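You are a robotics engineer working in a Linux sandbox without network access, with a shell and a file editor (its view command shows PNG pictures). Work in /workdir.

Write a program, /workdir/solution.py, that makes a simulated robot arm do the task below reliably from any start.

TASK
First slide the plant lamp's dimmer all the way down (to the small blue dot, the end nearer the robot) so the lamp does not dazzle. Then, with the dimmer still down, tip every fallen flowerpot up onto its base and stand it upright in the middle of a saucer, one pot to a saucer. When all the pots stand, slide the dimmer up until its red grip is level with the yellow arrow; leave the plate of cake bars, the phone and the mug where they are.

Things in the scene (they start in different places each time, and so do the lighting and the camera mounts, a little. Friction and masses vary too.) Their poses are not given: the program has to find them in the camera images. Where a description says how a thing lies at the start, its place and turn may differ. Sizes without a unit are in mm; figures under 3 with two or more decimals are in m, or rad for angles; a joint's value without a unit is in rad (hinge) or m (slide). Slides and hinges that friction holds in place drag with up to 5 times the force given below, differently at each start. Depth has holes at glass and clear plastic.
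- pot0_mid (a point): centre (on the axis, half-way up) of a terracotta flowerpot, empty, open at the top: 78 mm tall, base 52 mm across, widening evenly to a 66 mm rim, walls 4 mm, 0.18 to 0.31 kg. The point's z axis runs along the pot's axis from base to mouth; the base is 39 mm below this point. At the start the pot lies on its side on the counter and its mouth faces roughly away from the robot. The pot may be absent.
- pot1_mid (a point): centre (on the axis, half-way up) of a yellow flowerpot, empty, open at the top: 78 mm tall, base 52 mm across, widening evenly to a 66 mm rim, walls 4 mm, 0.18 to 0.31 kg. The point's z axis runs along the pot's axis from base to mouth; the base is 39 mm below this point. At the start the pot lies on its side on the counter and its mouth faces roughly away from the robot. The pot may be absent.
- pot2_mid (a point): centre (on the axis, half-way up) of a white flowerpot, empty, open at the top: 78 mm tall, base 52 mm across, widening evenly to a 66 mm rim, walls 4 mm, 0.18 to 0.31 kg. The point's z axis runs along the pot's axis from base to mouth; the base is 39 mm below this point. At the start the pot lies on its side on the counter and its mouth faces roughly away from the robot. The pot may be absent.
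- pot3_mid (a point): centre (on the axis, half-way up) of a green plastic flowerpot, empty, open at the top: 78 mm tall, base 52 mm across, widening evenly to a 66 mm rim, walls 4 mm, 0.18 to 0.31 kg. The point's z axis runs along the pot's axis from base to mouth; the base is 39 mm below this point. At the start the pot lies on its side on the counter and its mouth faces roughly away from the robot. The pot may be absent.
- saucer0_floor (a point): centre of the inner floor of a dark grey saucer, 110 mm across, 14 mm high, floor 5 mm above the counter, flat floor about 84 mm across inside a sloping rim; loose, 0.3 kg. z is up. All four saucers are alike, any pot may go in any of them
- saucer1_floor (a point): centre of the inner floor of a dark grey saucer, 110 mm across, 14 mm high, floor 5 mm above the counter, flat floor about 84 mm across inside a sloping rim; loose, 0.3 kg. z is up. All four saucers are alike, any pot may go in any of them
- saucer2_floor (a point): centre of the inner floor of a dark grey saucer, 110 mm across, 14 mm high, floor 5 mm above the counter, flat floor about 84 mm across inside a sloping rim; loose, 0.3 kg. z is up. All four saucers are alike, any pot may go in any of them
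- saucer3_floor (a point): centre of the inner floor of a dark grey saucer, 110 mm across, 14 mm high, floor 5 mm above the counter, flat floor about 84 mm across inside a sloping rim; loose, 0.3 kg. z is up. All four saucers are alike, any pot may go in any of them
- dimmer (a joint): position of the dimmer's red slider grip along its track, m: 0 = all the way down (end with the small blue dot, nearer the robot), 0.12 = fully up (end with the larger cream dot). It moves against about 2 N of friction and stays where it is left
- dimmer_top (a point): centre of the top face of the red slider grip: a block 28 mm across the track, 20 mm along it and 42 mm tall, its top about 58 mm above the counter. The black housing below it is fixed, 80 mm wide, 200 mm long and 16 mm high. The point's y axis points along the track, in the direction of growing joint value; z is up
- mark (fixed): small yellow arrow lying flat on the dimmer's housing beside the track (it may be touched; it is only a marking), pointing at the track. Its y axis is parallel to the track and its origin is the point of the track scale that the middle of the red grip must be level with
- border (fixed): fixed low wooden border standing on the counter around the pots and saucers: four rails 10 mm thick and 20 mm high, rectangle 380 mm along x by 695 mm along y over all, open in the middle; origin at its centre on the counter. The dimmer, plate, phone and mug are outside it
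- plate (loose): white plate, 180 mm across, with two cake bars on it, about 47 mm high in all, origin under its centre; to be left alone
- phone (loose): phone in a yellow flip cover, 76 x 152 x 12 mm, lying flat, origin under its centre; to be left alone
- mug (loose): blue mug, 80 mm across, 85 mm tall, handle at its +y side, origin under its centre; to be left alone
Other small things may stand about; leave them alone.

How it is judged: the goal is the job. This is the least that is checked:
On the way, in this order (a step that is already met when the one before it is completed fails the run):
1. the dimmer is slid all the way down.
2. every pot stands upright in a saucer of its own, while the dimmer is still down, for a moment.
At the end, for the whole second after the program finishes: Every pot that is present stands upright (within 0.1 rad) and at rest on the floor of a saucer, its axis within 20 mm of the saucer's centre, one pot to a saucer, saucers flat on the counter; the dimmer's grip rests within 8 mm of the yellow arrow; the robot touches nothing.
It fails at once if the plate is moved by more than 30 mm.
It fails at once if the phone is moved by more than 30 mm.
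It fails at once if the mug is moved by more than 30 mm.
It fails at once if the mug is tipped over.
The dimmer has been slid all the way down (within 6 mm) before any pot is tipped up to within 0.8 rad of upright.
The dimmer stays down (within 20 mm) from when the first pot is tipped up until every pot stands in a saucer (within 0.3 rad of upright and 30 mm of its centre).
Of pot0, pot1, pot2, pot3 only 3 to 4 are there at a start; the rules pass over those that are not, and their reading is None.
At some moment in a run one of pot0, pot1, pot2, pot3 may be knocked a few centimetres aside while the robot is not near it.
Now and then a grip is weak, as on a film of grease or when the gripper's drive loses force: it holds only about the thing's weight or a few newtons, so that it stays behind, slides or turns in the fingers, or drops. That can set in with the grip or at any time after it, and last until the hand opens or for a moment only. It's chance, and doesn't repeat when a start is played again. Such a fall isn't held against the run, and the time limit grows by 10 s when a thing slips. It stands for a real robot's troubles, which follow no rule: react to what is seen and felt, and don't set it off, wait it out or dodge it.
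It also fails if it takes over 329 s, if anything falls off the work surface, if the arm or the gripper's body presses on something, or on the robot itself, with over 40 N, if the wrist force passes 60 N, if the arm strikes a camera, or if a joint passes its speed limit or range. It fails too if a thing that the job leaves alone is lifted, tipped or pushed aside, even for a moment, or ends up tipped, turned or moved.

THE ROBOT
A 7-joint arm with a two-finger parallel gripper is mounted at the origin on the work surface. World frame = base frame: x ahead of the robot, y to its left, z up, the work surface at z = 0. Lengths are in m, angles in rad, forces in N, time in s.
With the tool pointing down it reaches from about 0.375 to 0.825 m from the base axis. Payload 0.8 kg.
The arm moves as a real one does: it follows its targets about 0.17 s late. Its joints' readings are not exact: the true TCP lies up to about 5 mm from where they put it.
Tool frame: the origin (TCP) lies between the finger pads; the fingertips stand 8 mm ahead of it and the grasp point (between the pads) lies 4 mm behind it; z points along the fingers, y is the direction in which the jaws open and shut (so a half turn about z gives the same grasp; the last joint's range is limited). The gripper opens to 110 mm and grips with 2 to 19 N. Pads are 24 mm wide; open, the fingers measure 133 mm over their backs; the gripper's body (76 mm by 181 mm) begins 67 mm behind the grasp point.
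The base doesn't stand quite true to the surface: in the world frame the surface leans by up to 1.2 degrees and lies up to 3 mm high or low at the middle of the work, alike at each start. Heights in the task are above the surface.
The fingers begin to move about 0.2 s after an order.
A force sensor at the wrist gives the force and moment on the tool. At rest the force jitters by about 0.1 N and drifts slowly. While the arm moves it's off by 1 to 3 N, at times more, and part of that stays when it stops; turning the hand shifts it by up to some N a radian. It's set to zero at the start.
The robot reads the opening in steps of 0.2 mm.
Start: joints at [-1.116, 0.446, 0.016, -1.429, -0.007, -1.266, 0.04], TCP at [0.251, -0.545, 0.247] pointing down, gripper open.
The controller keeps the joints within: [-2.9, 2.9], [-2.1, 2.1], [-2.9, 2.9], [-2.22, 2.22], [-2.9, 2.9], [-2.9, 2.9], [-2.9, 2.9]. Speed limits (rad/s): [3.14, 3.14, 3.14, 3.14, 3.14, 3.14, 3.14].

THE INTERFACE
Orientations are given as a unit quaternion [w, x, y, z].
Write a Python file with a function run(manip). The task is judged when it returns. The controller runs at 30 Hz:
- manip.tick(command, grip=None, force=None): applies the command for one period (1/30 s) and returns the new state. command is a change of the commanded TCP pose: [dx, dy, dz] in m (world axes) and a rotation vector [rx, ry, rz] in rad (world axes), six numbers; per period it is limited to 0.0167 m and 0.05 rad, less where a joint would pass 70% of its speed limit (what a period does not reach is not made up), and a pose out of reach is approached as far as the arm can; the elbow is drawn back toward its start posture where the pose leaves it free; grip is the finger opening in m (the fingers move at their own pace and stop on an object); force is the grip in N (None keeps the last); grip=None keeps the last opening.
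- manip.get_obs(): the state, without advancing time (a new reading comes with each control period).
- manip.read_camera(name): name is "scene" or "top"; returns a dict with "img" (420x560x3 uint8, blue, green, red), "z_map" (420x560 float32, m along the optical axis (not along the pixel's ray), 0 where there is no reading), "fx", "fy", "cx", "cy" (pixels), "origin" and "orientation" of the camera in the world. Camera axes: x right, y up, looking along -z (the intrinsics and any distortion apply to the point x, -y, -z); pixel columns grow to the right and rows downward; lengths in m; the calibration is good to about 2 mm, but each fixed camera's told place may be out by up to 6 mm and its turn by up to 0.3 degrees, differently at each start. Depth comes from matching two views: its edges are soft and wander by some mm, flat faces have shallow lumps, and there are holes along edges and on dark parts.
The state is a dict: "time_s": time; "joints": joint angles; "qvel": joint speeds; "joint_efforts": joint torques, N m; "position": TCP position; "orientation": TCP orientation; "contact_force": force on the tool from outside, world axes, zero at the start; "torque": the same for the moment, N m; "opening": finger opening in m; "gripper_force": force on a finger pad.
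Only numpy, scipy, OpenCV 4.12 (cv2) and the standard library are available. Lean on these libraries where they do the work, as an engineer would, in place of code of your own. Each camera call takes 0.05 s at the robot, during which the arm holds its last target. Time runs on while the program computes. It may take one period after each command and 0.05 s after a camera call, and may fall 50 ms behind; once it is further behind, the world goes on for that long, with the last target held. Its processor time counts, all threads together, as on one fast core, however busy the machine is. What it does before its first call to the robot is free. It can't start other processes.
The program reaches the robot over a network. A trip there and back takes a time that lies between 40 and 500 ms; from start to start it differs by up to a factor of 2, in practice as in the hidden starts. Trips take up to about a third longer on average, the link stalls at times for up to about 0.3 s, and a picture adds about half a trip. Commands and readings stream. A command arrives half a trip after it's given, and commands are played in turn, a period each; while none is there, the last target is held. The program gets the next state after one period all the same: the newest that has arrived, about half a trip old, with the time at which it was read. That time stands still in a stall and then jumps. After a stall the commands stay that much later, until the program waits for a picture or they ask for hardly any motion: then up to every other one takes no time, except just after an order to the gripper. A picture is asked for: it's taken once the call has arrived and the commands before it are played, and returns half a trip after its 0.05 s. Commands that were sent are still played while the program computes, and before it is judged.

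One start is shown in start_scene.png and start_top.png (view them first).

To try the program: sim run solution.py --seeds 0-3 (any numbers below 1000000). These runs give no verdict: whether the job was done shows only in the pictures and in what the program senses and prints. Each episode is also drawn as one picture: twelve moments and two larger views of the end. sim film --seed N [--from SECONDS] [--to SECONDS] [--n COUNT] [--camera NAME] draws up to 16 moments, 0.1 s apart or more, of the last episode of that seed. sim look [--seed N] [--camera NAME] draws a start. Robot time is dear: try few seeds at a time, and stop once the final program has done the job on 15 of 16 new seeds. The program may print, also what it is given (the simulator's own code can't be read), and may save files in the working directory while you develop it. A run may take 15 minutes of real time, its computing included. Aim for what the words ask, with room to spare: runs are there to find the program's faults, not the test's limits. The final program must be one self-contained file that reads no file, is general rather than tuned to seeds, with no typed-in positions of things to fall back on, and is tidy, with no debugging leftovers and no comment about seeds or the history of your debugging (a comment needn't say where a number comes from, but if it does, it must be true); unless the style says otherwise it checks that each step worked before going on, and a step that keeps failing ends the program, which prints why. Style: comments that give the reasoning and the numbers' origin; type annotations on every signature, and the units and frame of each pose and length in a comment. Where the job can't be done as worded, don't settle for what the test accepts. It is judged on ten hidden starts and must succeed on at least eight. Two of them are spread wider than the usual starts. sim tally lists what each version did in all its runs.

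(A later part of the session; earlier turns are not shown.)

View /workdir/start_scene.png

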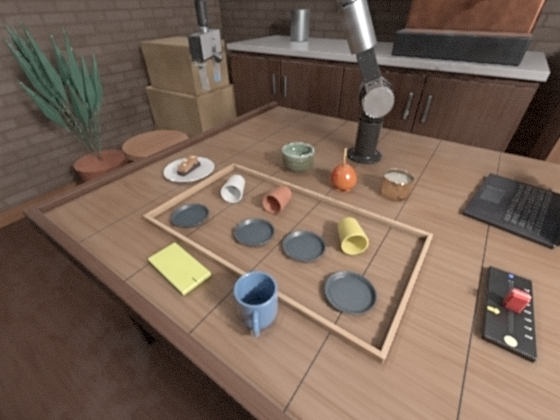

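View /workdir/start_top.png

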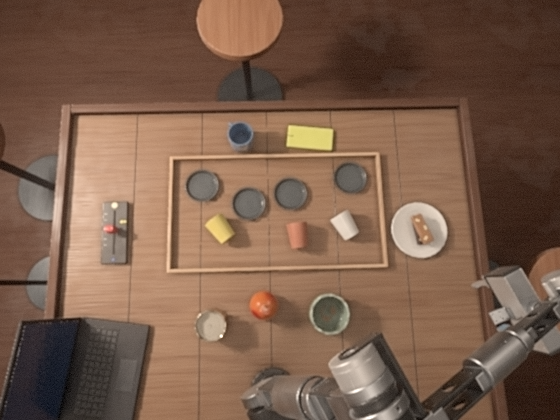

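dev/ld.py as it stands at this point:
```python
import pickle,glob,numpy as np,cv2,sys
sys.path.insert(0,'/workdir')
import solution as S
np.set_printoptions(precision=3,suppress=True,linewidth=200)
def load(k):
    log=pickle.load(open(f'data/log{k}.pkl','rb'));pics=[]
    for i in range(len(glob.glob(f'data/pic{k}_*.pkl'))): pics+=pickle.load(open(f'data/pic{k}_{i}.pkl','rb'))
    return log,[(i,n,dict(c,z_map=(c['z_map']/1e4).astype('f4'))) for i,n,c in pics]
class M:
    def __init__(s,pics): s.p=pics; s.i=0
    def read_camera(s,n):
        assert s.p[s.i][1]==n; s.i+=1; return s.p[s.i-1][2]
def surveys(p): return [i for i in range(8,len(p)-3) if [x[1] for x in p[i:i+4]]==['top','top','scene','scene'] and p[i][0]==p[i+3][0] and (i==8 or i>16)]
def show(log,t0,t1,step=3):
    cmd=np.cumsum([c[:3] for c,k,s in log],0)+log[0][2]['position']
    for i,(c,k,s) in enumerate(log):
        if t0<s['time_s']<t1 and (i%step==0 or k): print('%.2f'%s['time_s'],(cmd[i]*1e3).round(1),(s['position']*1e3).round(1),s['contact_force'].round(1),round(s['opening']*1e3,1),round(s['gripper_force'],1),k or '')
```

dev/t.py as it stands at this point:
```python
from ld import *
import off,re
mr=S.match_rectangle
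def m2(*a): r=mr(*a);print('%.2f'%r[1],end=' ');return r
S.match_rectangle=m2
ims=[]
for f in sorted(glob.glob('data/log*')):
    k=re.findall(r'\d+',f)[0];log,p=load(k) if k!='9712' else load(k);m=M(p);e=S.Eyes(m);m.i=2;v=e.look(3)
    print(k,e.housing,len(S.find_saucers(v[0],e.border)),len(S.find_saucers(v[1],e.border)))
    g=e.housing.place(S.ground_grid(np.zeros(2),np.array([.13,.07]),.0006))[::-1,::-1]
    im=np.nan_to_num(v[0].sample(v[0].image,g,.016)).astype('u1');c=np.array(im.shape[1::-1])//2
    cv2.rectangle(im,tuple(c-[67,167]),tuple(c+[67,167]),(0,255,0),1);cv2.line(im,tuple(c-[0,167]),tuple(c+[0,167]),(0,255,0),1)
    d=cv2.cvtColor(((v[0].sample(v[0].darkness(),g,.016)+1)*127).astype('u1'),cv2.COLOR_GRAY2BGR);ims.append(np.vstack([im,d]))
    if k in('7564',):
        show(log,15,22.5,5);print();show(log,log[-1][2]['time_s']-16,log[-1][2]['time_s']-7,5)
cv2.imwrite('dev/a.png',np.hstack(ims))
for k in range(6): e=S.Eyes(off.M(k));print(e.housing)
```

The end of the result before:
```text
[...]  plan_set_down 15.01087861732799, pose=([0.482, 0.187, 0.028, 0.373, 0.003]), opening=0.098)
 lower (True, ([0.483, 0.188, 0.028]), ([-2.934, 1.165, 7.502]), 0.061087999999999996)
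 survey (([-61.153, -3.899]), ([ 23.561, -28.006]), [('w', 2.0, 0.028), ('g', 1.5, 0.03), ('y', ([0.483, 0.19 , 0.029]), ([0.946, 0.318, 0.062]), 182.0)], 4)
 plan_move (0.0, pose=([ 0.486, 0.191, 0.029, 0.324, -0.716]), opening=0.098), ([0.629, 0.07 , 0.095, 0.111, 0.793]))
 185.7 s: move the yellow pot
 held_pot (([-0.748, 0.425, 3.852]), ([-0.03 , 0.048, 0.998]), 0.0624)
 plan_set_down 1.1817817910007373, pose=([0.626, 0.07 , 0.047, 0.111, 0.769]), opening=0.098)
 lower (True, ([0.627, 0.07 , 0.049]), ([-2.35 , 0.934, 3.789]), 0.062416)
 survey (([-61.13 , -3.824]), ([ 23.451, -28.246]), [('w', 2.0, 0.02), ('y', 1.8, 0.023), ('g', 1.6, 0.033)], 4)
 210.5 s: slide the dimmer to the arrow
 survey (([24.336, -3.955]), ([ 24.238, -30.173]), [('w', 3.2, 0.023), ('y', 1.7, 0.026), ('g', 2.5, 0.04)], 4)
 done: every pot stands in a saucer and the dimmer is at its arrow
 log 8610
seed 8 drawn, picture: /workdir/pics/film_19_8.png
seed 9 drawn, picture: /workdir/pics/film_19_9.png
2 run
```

```bash
cd /workdir; cat > dev/t.py <<'E'
from ld import *
log=pickle.load(open('data/log9712.pkl','rb'))
F=np.array([np.linalg.norm(s['contact_force']) for c,k,s in log]);T=np.array([s['time_s'] for c,k,s in log])
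from scipy.signal import find_peaks
print([(round(T[i],1),round(F[i])) for i in find_peaks(F,height=15,distance=60)[0]])
t=T[F.argmax()];show(log,t-1.2,t+1.0,2)
E
python3 dev/t.py; sim film --seed 6 --from 88 --to 94 --n 4 --camera top; sed -n '/^# -* planning/,$p' solution.py
```

```text
[(np.float64(18.3), 32), (np.float64(92.4), 45), (np.float64(106.2), 33), (np.float64(120.8), 39), (np.float64(135.3), 52)]
134.17 [ 481.1 -176.9  107.3] [ 481.9 -177.3  117.6] [-1.4 -0.2  0.9] 97.9 0.0 
134.24 [ 481.1 -177.   103.4] [ 482.4 -177.5  114.8] [-1.6  0.2  0.9] 97.9 0.0 
134.31 [ 481.2 -177.    99.1] [ 483.  -177.6  111.8] [-1.3  0.3  0.6] 97.9 0.0 
134.38 [ 481.2 -177.    94.6] [ 483.4 -177.8  108.4] [-1.3 -0.   0.7] 97.9 0.0 
134.44 [ 481.3 -177.1   89.9] [ 483.1 -177.7  104.3] [-1.9 -0.5  0.5] 97.9 0.0 
134.51 [ 481.3 -177.1   85.1] [ 482.6 -177.5   99.9] [-2.3 -0.   0.4] 97.9 0.0 
134.57 [ 481.4 -177.1   80.2] [ 482.2 -177.5   95.9] [-1.6  0.3  0.6] 97.9 0.0 
134.57 [ 481.5 -177.2   75.2] [ 482.2 -177.5   95.9] [-1.6  0.3  0.6] 97.9 0.0 
134.57 [ 481.5 -177.2   70.3] [ 482.2 -177.5   95.9] [-1.6  0.3  0.6] 97.9 0.0 
134.78 [ 481.6 -177.2   65.3] [ 481.4 -177.2   82.9] [-1.3 -0.2  0.4] 97.9 0.0 
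134.84 [ 481.6 -177.3   60.5] [ 481.3 -177.2   81.2] [-1.7  0.2  0.9] 97.9 0.0 
134.91 [ 481.7 -177.3   55.8] [ 481.6 -177.3   79.4] [-1.8  0.2  1. ] 97.9 0.0 
134.97 [ 481.7 -177.3   51.3] [ 481.8 -177.3   76.1] [-1.5  0.5  1.3] 97.9 0.0 
135.04 [ 481.8 -177.4   47.1] [ 481.8 -177.3   71.8] [-1.6  0.2  1.6] 97.9 0.0 
135.09 [ 481.8 -177.4   43.1] [ 481.5 -177.3   68.6] [-0.1 -0.9  8.5] 97.9 4.1 
135.18 [ 481.9 -177.4   39.5] [ 480.7 -178.4   67.2] [ 3.4 -4.9 30.5] 97.9 12.8 
135.24 [ 481.8 -177.4   43.1] [ 480.7 -180.1   66.5] [ 2.  -7.6 40.9] 97.9 16.7 
135.31 [ 481.8 -177.4   47.1] [ 480.7 -182.7   65.6] [  1.1 -11.4  50.6] 97.9 20.7 
135.38 [ 481.7 -177.3   51.3] [ 484.2 -184.    58.3] [ 2.1 -1.  -1.9] 97.9 0.0 
135.44 [ 481.7 -177.3   55.8] [ 482.3 -181.2   48.4] [-1.3  0.5  0.2] 97.9 0.1 
135.51 [ 481.6 -177.3   60.5] [ 480.1 -180.1   43.7] [-1.8  0.3 -0. ] 97.9 0.0 
135.57 [ 481.6 -177.2   65.3] [ 480.  -179.4   43.2] [-0.8 -0.5  1.3] 97.9 0.0 
135.64 [ 481.5 -177.2   70.3] [ 479.5 -178.4   44. ] [-1.2  0.4  0.2] 97.9 0.0 
135.71 [ 481.5 -177.2   72.7] [ 479.3 -177.7   47. ] [-1.7  0.3  0.3] 97.9 0.0 
135.78 [ 481.5 -177.2   72.7] [ 479.2 -177.3   51.6] [-1.8  0.3  0.5] 97.9 0.0 
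135.84 [ 481.5 -177.2   72.7] [ 479.1 -176.9   56.7] [-1.5  0.2  0.5] 97.9 0.0 
135.91 [ 481.5 -177.2   72.7] [ 478.9 -176.5   61.9] [-1.6  0.   0.7] 97.9 0.0 
135.97 [ 481.5 -177.2   72.7] [ 479.5 -176.4   66.6] [-1.7 -0.5  1.2] 97.9 0.0 
136.04 [ 481.5 -177.2   72.7] [ 480.4 -176.4   69.8] [-1.3  0.   0.6] 97.9 0.0 
136.11 [ 481.5 -177.2   72.7] [ 481.  -176.3   71.3] [-1.7  0.3  1. ] 97.9 0.0 {'grip': 0.09794, 'force': 19.0}
136.18 [ 481.5 -177.2   72.7] [ 481.2 -176.2   71.9] [-1.5  0.   0.8] 97.9 0.0 
136.24 [ 481.5 -177.2   72.7] [ 481.5 -176.    72.1] [-1.6  0.2  0.6] 97.9 0.0 
picture: /workdir/pics/part_1_6.png
# ------------------------------------------------------------------------------------ planning

@dataclass
class Hold:
    """How a pot sits in the hand."""
    name: str
    offset: Array  # its centre (m, hand frame)
    angle: float  # its axis' pitch above the hand's heading, less the hand's tilt (rad)

    def pot(self, pose: Pose) -> Pot:
        """The pot when the hand is at pose."""
        return Pot(self.name, pose[:3] + hand_axes(pose) @ self.offset,
                   direction(pose[3], pose[4] + self.angle))


@dataclass(order=True)
class Stop:
    """A pose at which to take or leave a pot, and the finger opening there (m). Low cost is good."""
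    cost: float
    pose: Pose = field(compare=False)
    opening: float = field(compare=False)


OPENINGS = (0.076, 0.086, 0.098)  # m; a narrow one only where a neighbour leaves no room
RELAY_COST = 15.0  # laying a pot down to grip it anew ranks with a finger that brushes something


def in_reach(poses: Array) -> Array:
    """A quick test that spares Arm.can_follow the hopeless poses."""
    wrist = poses[:, :3] - WRIST_TO_TCP * hand_axes(poses)[..., 2]
    span = np.linalg.norm(wrist - [0, 0, LINKS[1, 2]], axis=1)
    twist = poses[:, 3] - np.arctan2(wrist[:, 1], wrist[:, 0])
    # The span is 0.40 m with the elbow folded to its limit and 0.88 m with it straight.
    return (span > 0.405) & (span < 0.85) & (np.abs(twist) < 2.75) & (np.abs(poses[:, 4]) < 1.05)


def body_cost(gap: Array) -> Array:
    """Cost of a gap (m) between the hand's body and other things: it must not touch."""
    return np.where(gap < 0.003, np.inf, (np.maximum(0.025 - gap, 0) / 0.007) ** 2)


def finger_cost(gap: Array | float) -> Array:
    """Cost of a gap (m) beside a finger: brushing something is bad, but not ruled out."""
    return (np.maximum(0.014 - gap, 0) / 0.004) ** 2


def rate(poses: Array, costs: Array, obstacles: Array) -> list[Stop]:
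    """The usable ones of some poses at one spot, each with its best opening; costs are added."""
    keep = in_reach(poses)
    poses, costs = poses[keep], costs[keep]
    if len(poses) == 0:
        return []
    # The fingers meet only what is near; the body only that and what is higher than the rails.
    spread = np.linalg.norm(obstacles[:, :2] - poses[0, :2], axis=1)
    obstacles = obstacles[(spread < 0.11) | ((spread < 0.26) & (obstacles[:, 2] > RAIL_HEIGHT + 0.005))]
    near = obstacles[np.linalg.norm(obstacles[:, :2] - poses[0, :2], axis=1) < 0.11]
    near = np.vstack([near, near - [0, 0, 0.02]])  # the fingers come straight down past it all
    costs = costs + body_cost(hand_distances(poses, 0.0, obstacles)[1].min(1, initial=1.0))
    beside = np.array([finger_cost(hand_distances(poses, opening, near)[0].min(1, initial=1.0))
                       + finger_cost(opening / 2 - POT_RIM_RADIUS) for opening in OPENINGS])
    return [Stop(float(cost), pose, OPENINGS[choice])
            for cost, pose, choice in zip(costs + beside.min(0), poses, beside.argmin(0)) if cost < np.inf]


def grasps(pot: Pot, obstacles: Array) -> Iterator[tuple[Stop, Hold]]:
    """Ways to grip a pot across its middle."""
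    heading = np.arctan2(pot.axis[1], pot.axis[0])
    if abs(pot.axis[2]) > 0.95:  # on its base or its mouth: round from every side
        yaws = np.arange(-5, 6) * np.pi / 6
    else:
        yaws = heading + np.array([-np.pi, 0, np.pi])
    # Gripping a little high lets a fingertip pass over a rail that the pot lies against.
    options = np.array(list(product(yaws, np.radians([-55, -48, -41, -34, -20, 0, 20, 45]), (0, 0.007))))
    # On the mouth's side of the centre of mass, a pot that turns in the fingers turns upright.
    middle = pot.centre + 0.004 * pot.axis
    poses = np.c_[middle + options[:, 2:] * [0, 0, 1], options[:, :2]]
    for stop in rate(poses, 3.0 * (options[:, 2] > 0), obstacles):
        yield stop, hold_of(pot, stop.pose)


def hold_of(pot: Pot, pose: Pose) -> Hold:
    """How the pot sits in a hand at pose."""
    axes = hand_axes(pose)
    axis = pot.axis @ axes
    return Hold(pot.name, (pot.centre - pose[:3]) @ axes, float(np.arctan2(-axis[2], axis[0])))


def resting_pose(hold: Hold, spot: Array, floor: float, yaw: float, pitch: float) -> Pose:
    """The pose that rests the held pot, its axis at yaw and pitch, on a floor (m) at spot (x, y).

    The lower end of a standing pot comes onto the spot, and the middle of a lying one.
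    """
    pose = np.array([0, 0, 0, yaw, wrap(pitch - hold.angle)])
    pot = hold.pot(pose)
    anchor = pot.base if pot.axis[2] > 0.7 else pot.centre
    pose[:3] = np.r_[spot - anchor[:2], floor + pot.depth - pot.centre[2]]
    return pose


def next_grasp(pot: Pot) -> Pose:
    """The usual grasp of a lying pot: leaning 45 degrees over its mouth."""
    return np.r_[pot.centre, np.arctan2(pot.axis[1], pot.axis[0]), -np.pi / 4]


def saucer_stops(scene: Scene, hold: Hold, obstacles: Array) -> list[Stop]:
    """Ways to stand the held pot in a free saucer."""
    others = [pot for pot in scene.pots if pot.name != hold.name]
    # A pot let go up to 0.2 rad askew rights itself: it would tip over only at about 0.6 rad.
    options = np.array(list(product([0, -0.15, 0.15, -0.5, 0.5, -0.9, 0.9, -1.4, 1.4, -2.0, 2.0],
                                    [0, -0.2, 0.2])))
    stops = []
    for saucer in scene.saucers:
        standing = Pot(hold.name, np.r_[saucer, SAUCER_FLOOR + POT_HALF_HEIGHT], np.array([0, 0, 1.0]))
        tall = obstacles[obstacles[:, 2] > RAIL_HEIGHT + 0.005]
        if np.linalg.norm(tall[:, :2] - saucer, axis=1).min(initial=1.0) < POT_RIM_RADIUS + 0.005:
            continue
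        # Once it stands there, it should not be in the way of picking up the others.
        blocking = sum(min(float(body_cost(hand_distances(next_grasp(pot), 0.0, standing.surface())[1].min())),
                           RELAY_COST) for pot in others if not scene.stands(pot))
        poses = np.array([resting_pose(hold, saucer, SAUCER_FLOOR, np.arctan2(saucer[1], saucer[0]) + turn,
                                       np.pi / 2 + askew) for turn, askew in options])
        costs = blocking + 2 * np.abs(options[:, 0]) + 25 * np.abs(options[:, 1]) + 2 * poses[:, 4] ** 2
        stops += rate(poses, costs, obstacles)
    return stops


def relay_stops(scene: Scene, hold: Hold, obstacles: Array) -> list[Stop]:
    """Ways to lay the held pot on a free spot, such that the usual grasp works there."""
    spots = scene.border.place(ground_grid(np.zeros(2), BORDER_HALF, 0.035)).reshape(-1, 2)
    room = np.minimum(cKDTree(obstacles[:, :2]).query(spots)[0],
                      np.linalg.norm(spots[:, None] - scene.saucers, axis=2).min(1) - SAUCER_RADIUS)
    room[scene.border.outside(spots, BORDER_HALF) > 0] = 0
    stops = []
    for _ in range(4):  # the roomiest few spots, well apart
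        spot = spots[room.argmax()]
        if room.max() < POT_HALF_HEIGHT + 0.008:
            break
        room[np.linalg.norm(spots - spot, axis=1) < 0.06] = 0
        outward = np.arctan2(spot[1], spot[0])
        poses, costs = [], []
        # The mouth lies ahead of the hand's heading or, with the pitch mirrored, behind it.
        for turn, flip in product([0, -0.6, 0.6, -1.2, 1.2], [0, -np.pi, np.pi]):
            pose = resting_pose(hold, spot, 0.0, outward + turn + flip,
                                np.pi - LYING_PITCH if flip else LYING_PITCH)
            after = rate(next_grasp(hold.pot(pose))[None], np.zeros(1), obstacles) if in_reach(pose[None])[0] else []
            poses.append(pose)
            costs.append(RELAY_COST + 2 * abs(turn) + (after[0].cost if after else 2 * RELAY_COST))
        stops += rate(np.array(poses), np.array(costs), obstacles)
    return stops


def carry_height(start: Pose, goal: Pose, hold: Hold, obstacles: Array) -> float:
    """The lowest carrying height (m) at which hand and pot pass everything by 15 mm."""
    tree = cKDTree(obstacles)
    for height in CARRY_HEIGHTS[:-1]:
        poses = trajectory(at_height(start, height), at_height(goal, height), CARRY)[::-6]
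        swept = np.vstack([hold.pot(pose).surface() for pose in poses])
        hand = np.minimum(*hand_distances(poses, 2 * POT_RIM_RADIUS, obstacles[obstacles[:, 2] > 0.04]))
        if min(tree.query(swept)[0].min(), hand.min(initial=1.0)) > 0.015:
            return height
    return CARRY_HEIGHTS[-1]


def carry_route(start: Pose, goal: Pose, hold: Hold, obstacles: Array) -> list[Pose]:
    """Straight up from start, across, and straight down to goal."""
    height = carry_height(start, goal, hold, obstacles)
    return [at_height(start, height), at_height(goal, height), goal]


def plan_move(arm: Arm, scene: Scene, tries: Counter[str]) -> tuple[Stop, Hold, list[Pose]]:
    """Choose the next pot: its grasp, how it will sit in the hand, and the route to carry it."""
    options = []
    for find_stops in (saucer_stops, relay_stops):
        for pot in scene.pots:
            if scene.stands(pot):
                continue
            obstacles = scene.obstacles(pot)
            # Grasps that hold the pot at one angle share their set-downs: keep the best two.
            by_angle: dict[int, list[tuple[Stop, Hold]]] = {}
            for grasp, hold in sorted(grasps(pot, obstacles), key=lambda pair: pair[0]):
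                by_angle.setdefault(round(hold.angle / 0.1), []).append((grasp, hold))
            for alike in by_angle.values():
                for stop, (grasp, hold) in product(find_stops(scene, alike[0][1], obstacles), alike[:2]):
                    # A short carry is a short time in which to lose the pot; and a pot that has
                    # given trouble waits, since moving the others may make room for it.
                    cost = (grasp.cost + stop.cost + 2 * grasp.pose[4] ** 2 + 3 * tries[f"move the {pot.name} pot"]
                            + 8 * np.linalg.norm(stop.pose[:2] - grasp.pose[:2]))
                    options.append((cost, grasp, hold, stop, obstacles))
        options.sort(key=lambda option: option[0])
        for cost, grasp, hold, stop, obstacles in options[:40]:
            if find_stops is saucer_stops and cost > 2 * RELAY_COST:
                break  # see first whether going by way of a free spot is better
            route = carry_route(grasp.pose, stop.pose, hold, obstacles)
            if arm.can_follow([at_height(grasp.pose, TRANSIT_HEIGHT), grasp.pose, *route]):
                return grasp, hold, route
    raise Setback("no way was found to grip and set down any of the remaining pots")


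def plan_set_down(arm: Arm, scene: Scene, hold: Hold, obstacles: Array) -> tuple[Stop, list[Pose]] | None:
    """The best set-down for the pot as it now sits in the hand, and the route there."""
    for find_stops in (saucer_stops, relay_stops):
        stops = sorted(find_stops(scene, hold, obstacles),
                       key=lambda stop: stop.cost + 100 * np.linalg.norm(stop.pose[:2] - arm.pose[:2])
                       + 3 * abs(stop.pose[3] - arm.pose[3]))
        for stop in stops[:15]:
            route = carry_route(arm.pose, stop.pose, hold, obstacles)
            if arm.can_follow(route):
                return stop, route
    return None


# ------------------------------------------------------------------------------------- actions

def check_grip(arm: Arm, name: str) -> None:
    """Raise a Setback unless the fingers stand about a pot's width apart."""
    if not 2 * POT_BASE_RADIUS - 0.006 < arm.state["opening"] < 2 * POT_RIM_RADIUS + 0.008:
        raise Setback(f"the {name} pot is not in the fingers")


def pick_up(arm: Arm, eyes: Eyes, scene: Scene, grasp: Stop, name: str) -> None:
    """Come down over the pot, if nothing has moved since the survey, and grip it."""
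    arm.command(arm.pose, grip=grasp.opening, force=POT_GRIP)
    arm.travel(at_height(grasp.pose, HOVER_HEIGHT))
    eyes.confirm(scene.pots)
    arm.move(grasp.pose, CAREFUL, limit=9.0)
    arm.wait(0.2)
    arm.set_fingers(0.0)
    check_grip(arm, name)


def line_up(arm: Arm, eyes: Eyes, scene: Scene, hold: Hold, route: list[Pose]) -> Stop:
    """Carry the pot over its place, and correct for how it is seen to sit in the fingers."""
    obstacles = scene.obstacles(hold.pot(arm.pose))
    for _ in range(3):
        for pose in route[:-1]:
            arm.move(pose, CARRY)
            check_grip(arm, hold.name)
        arm.settle()
        pot = eyes.held_pot(hold.name, arm.pose, arm.state["opening"])
        arm.wait(PERIOD)
        check_grip(arm, hold.name)
        if pot is not None:  # hidden by the hand, it is taken to sit as before
            hold = hold_of(pot, arm.pose)
        plan = plan_set_down(arm, scene, hold, obstacles)
        if plan is None:
            # It has turned too far to be set down tidily: lower it as it is, to be gripped anew.
            pot = hold.pot(arm.pose)
            return Stop(0.0, at_height(arm.pose, arm.pose[2] - pot.centre[2] + pot.depth + SAUCER_FLOOR), OPENINGS[1])
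        stop, route = plan
        change = stop.pose - arm.pose
        if np.linalg.norm(change[:2]) < 0.025 and np.abs(change[3:]).max() < 0.25:
            return stop  # after a larger correction the pot may have slid again: look once more
    arm.move(route[0], CARRY)
    arm.move(route[1], CARRY)
    return stop


def set_down(arm: Arm, stop: Stop) -> None:
    """Lower the pot until it is felt to rest, and let go."""
    margin = 0.007  # m; more than the error in the pot's measured height
    arm.move(at_height(stop.pose, arm.pose[2]), CAREFUL)
    # A pot that has slid down in the fingers since it was seen lands during the quick part.
    if not arm.lower(stop.pose[2] + margin, 0.035, 5.0):
        arm.lower(stop.pose[2] - margin, CREEP, 2.5)
    arm.set_fingers(stop.opening)
    arm.move(at_height(arm.pose, HOVER_HEIGHT), CARRY)


def slide_dimmer(arm: Arm, housing: Rectangle, slider: Array, target: float) -> bool:
    """Take the grip from slider (m, housing axes) to target (m along the track).

    Returns whether a stop was felt on the way. The jaws close along the track, so that the
    grip's place in the hand is known in the one direction that counts.
    """
    def over(along: float) -> Pose:
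        """The pose that holds the grip's upper half at this place along the track (m)."""
        return np.r_[housing.place(np.array([along, slider[1]])), SLIDER_TOP - 0.014,
                     housing.angle + np.pi / 2, 0.0]

    wide = SLIDER_LENGTH + 0.03
    arm.command(arm.pose, grip=wide, force=SLIDER_GRIP)
    arm.travel(at_height(over(slider[0]), SLIDER_TOP + 0.035))
    arm.move(over(slider[0]), CAREFUL, limit=9.0)
    arm.wait(0.2)
    unloaded = arm.force()
    if abs(arm.set_fingers(0.0, SLIDER_GRIP) - SLIDER_LENGTH) > 0.005:
        raise Setback("the dimmer's grip is not in the fingers")
    # Counting from where the grip has drawn the hand cancels the camera's error along the track.
    goal = over(housing.local(arm.position())[0] + target - slider[0])
    # The slide drags with up to 10 N, so only a force well above that is its stop.
    stopped = arm.drag(goal, 14.0, unloaded)
    arm.set_fingers(wide, SLIDER_GRIP)
    arm.move(at_height(arm.pose, HOVER_HEIGHT), CARRY)
    return stopped


def withdraw(arm: Arm) -> None:
    """After a setback: put down whatever is still between the fingers, and rise clear."""
    arm.wait(0.4)
    if arm.state["gripper_force"] > 1.0 and arm.state["opening"] > POT_WALL / 2:
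        arm.lower(POT_HALF_HEIGHT + SAUCER_FLOOR, 0.035, 4.0)
    arm.set_fingers(max(arm.state["opening"], OPENINGS[1]))
    arm.move(at_height(arm.pose, max(arm.pose[2], HOVER_HEIGHT)), CAREFUL, limit=35.0)


class Job:
    """Keeps track of the task from one survey to the next."""

    def __init__(self, manip: Any) -> None:
        """Calibrate the cameras against the counter, each other and the hand."""
        self.eyes = Eyes(manip)
        self.arm = Arm(manip, self.eyes.counter_normal)
        self.tries: Counter[str] = Counter()
        self.pot_count = MIN_POTS  # the most that any survey has shown
        self.marks: list[float] = []  # the arrow's place along the track (m), as seen so far
        self.aim: float | None = None  # where along the track the hand last left the grip (m)
        self.felt_stop = False  # whether the dimmer's last way down ended against its stop
        self.registered = False

    def attempt(self, step: str) -> None:
        """Count a try at a step, and end the job if the step keeps failing."""
        self.tries[step] += 1
        if self.tries[step] > MAX_TRIES:
            raise Failure(f"'{step}' has not worked in {MAX_TRIES} tries")
        print(f"{self.arm.state['time_s']:5.1f} s: {step}")

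    def register_hand(self) -> None:
        """Show the scene camera three faces of the hand, above the middle of the border.

        Camera and joint errors add up to about 10 mm, which is all the room between close pots.
        """
        to_camera = self.eyes.look(1)[1].origin[:2] - self.eyes.border.centre
        self.arm.travel(np.r_[self.eyes.border.centre, TRANSIT_HEIGHT - 0.03,
                              np.arctan2(to_camera[1], to_camera[0]) - np.pi / 4, 0.0])
        self.arm.register(self.eyes.hand_error(np.r_[self.arm.position(), self.arm.pose[3:]]))
        self.registered = True

    def move_pot(self, scene: Scene) -> None:
        """Take one more pot to a saucer, or to a spot where it can be gripped for that."""
        grasp, hold, route = plan_move(self.arm, scene, self.tries)
        self.attempt(f"move the {hold.name} pot")
        pick_up(self.arm, self.eyes, scene, grasp, hold.name)
        set_down(self.arm, line_up(self.arm, self.eyes, scene, hold, route))

    def dim(self, scene: Scene) -> None:
        """Slide the dimmer down, aiming 10 mm beyond the end so as to feel the stop."""
        self.attempt("slide the dimmer down")
        self.aim = None
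        self.felt_stop = slide_dimmer(self.arm, self.eyes.housing, scene.slider, -TRAVEL / 2 - 0.010)

    def brighten(self, scene: Scene, mark: float) -> None:
        """Slide the dimmer to mark (m along the track); after a near miss, aim off by that miss."""
        self.attempt("slide the dimmer to the arrow")
        miss = scene.slider[0] - mark
        self.aim = self.aim - miss if self.aim is not None and abs(miss) < 0.012 else mark
        slide_dimmer(self.arm, self.eyes.housing, scene.slider, self.aim)

    def step(self) -> bool:
        """Survey, and do the one thing that is due. Returns True once all is seen to be done."""
        scene, arrow = self.eyes.survey()
        if not self.registered:
            self.register_hand()
        self.pot_count = max(self.pot_count, len(scene.pots))
        is_down = self.felt_stop and scene.slider[0] < -TRAVEL / 2 + DOWN_TOLERANCE
        if is_down and arrow is not None:  # the grip is then too far off to hide or shade it
            self.marks.append(float(arrow[0]))
        all_stand = all(map(scene.stands, scene.pots))

        if not is_down and not (all_stand and self.marks):
            self.dim(scene)
        elif not all_stand:
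            self.move_pot(scene)
        elif len(scene.pots) < self.pot_count:
            raise Setback("a pot is not to be seen")
        elif not self.marks:
            raise Setback("the arrow is not to be seen")
        elif abs(scene.slider[0] - np.median(self.marks)) > MARK_TOLERANCE:
            self.brighten(scene, float(np.median(self.marks)))
        else:
            return True
        return False


def run(manip: Any) -> None:
    """Do the task; if it cannot be done, say why and stop."""
    try:
        job = Job(manip)
        while True:
            try:
                if job.step():
                    print("done: every pot stands in a saucer and the dimmer is at its arrow")
                    return
            except Setback as setback:
                job.attempt(f"recover: {setback}")
                withdraw(job.arm)
            job.arm.travel(job.arm.park_pose)
    except (Failure, Setback) as reason:
        print(f"stopped: {reason}")
```

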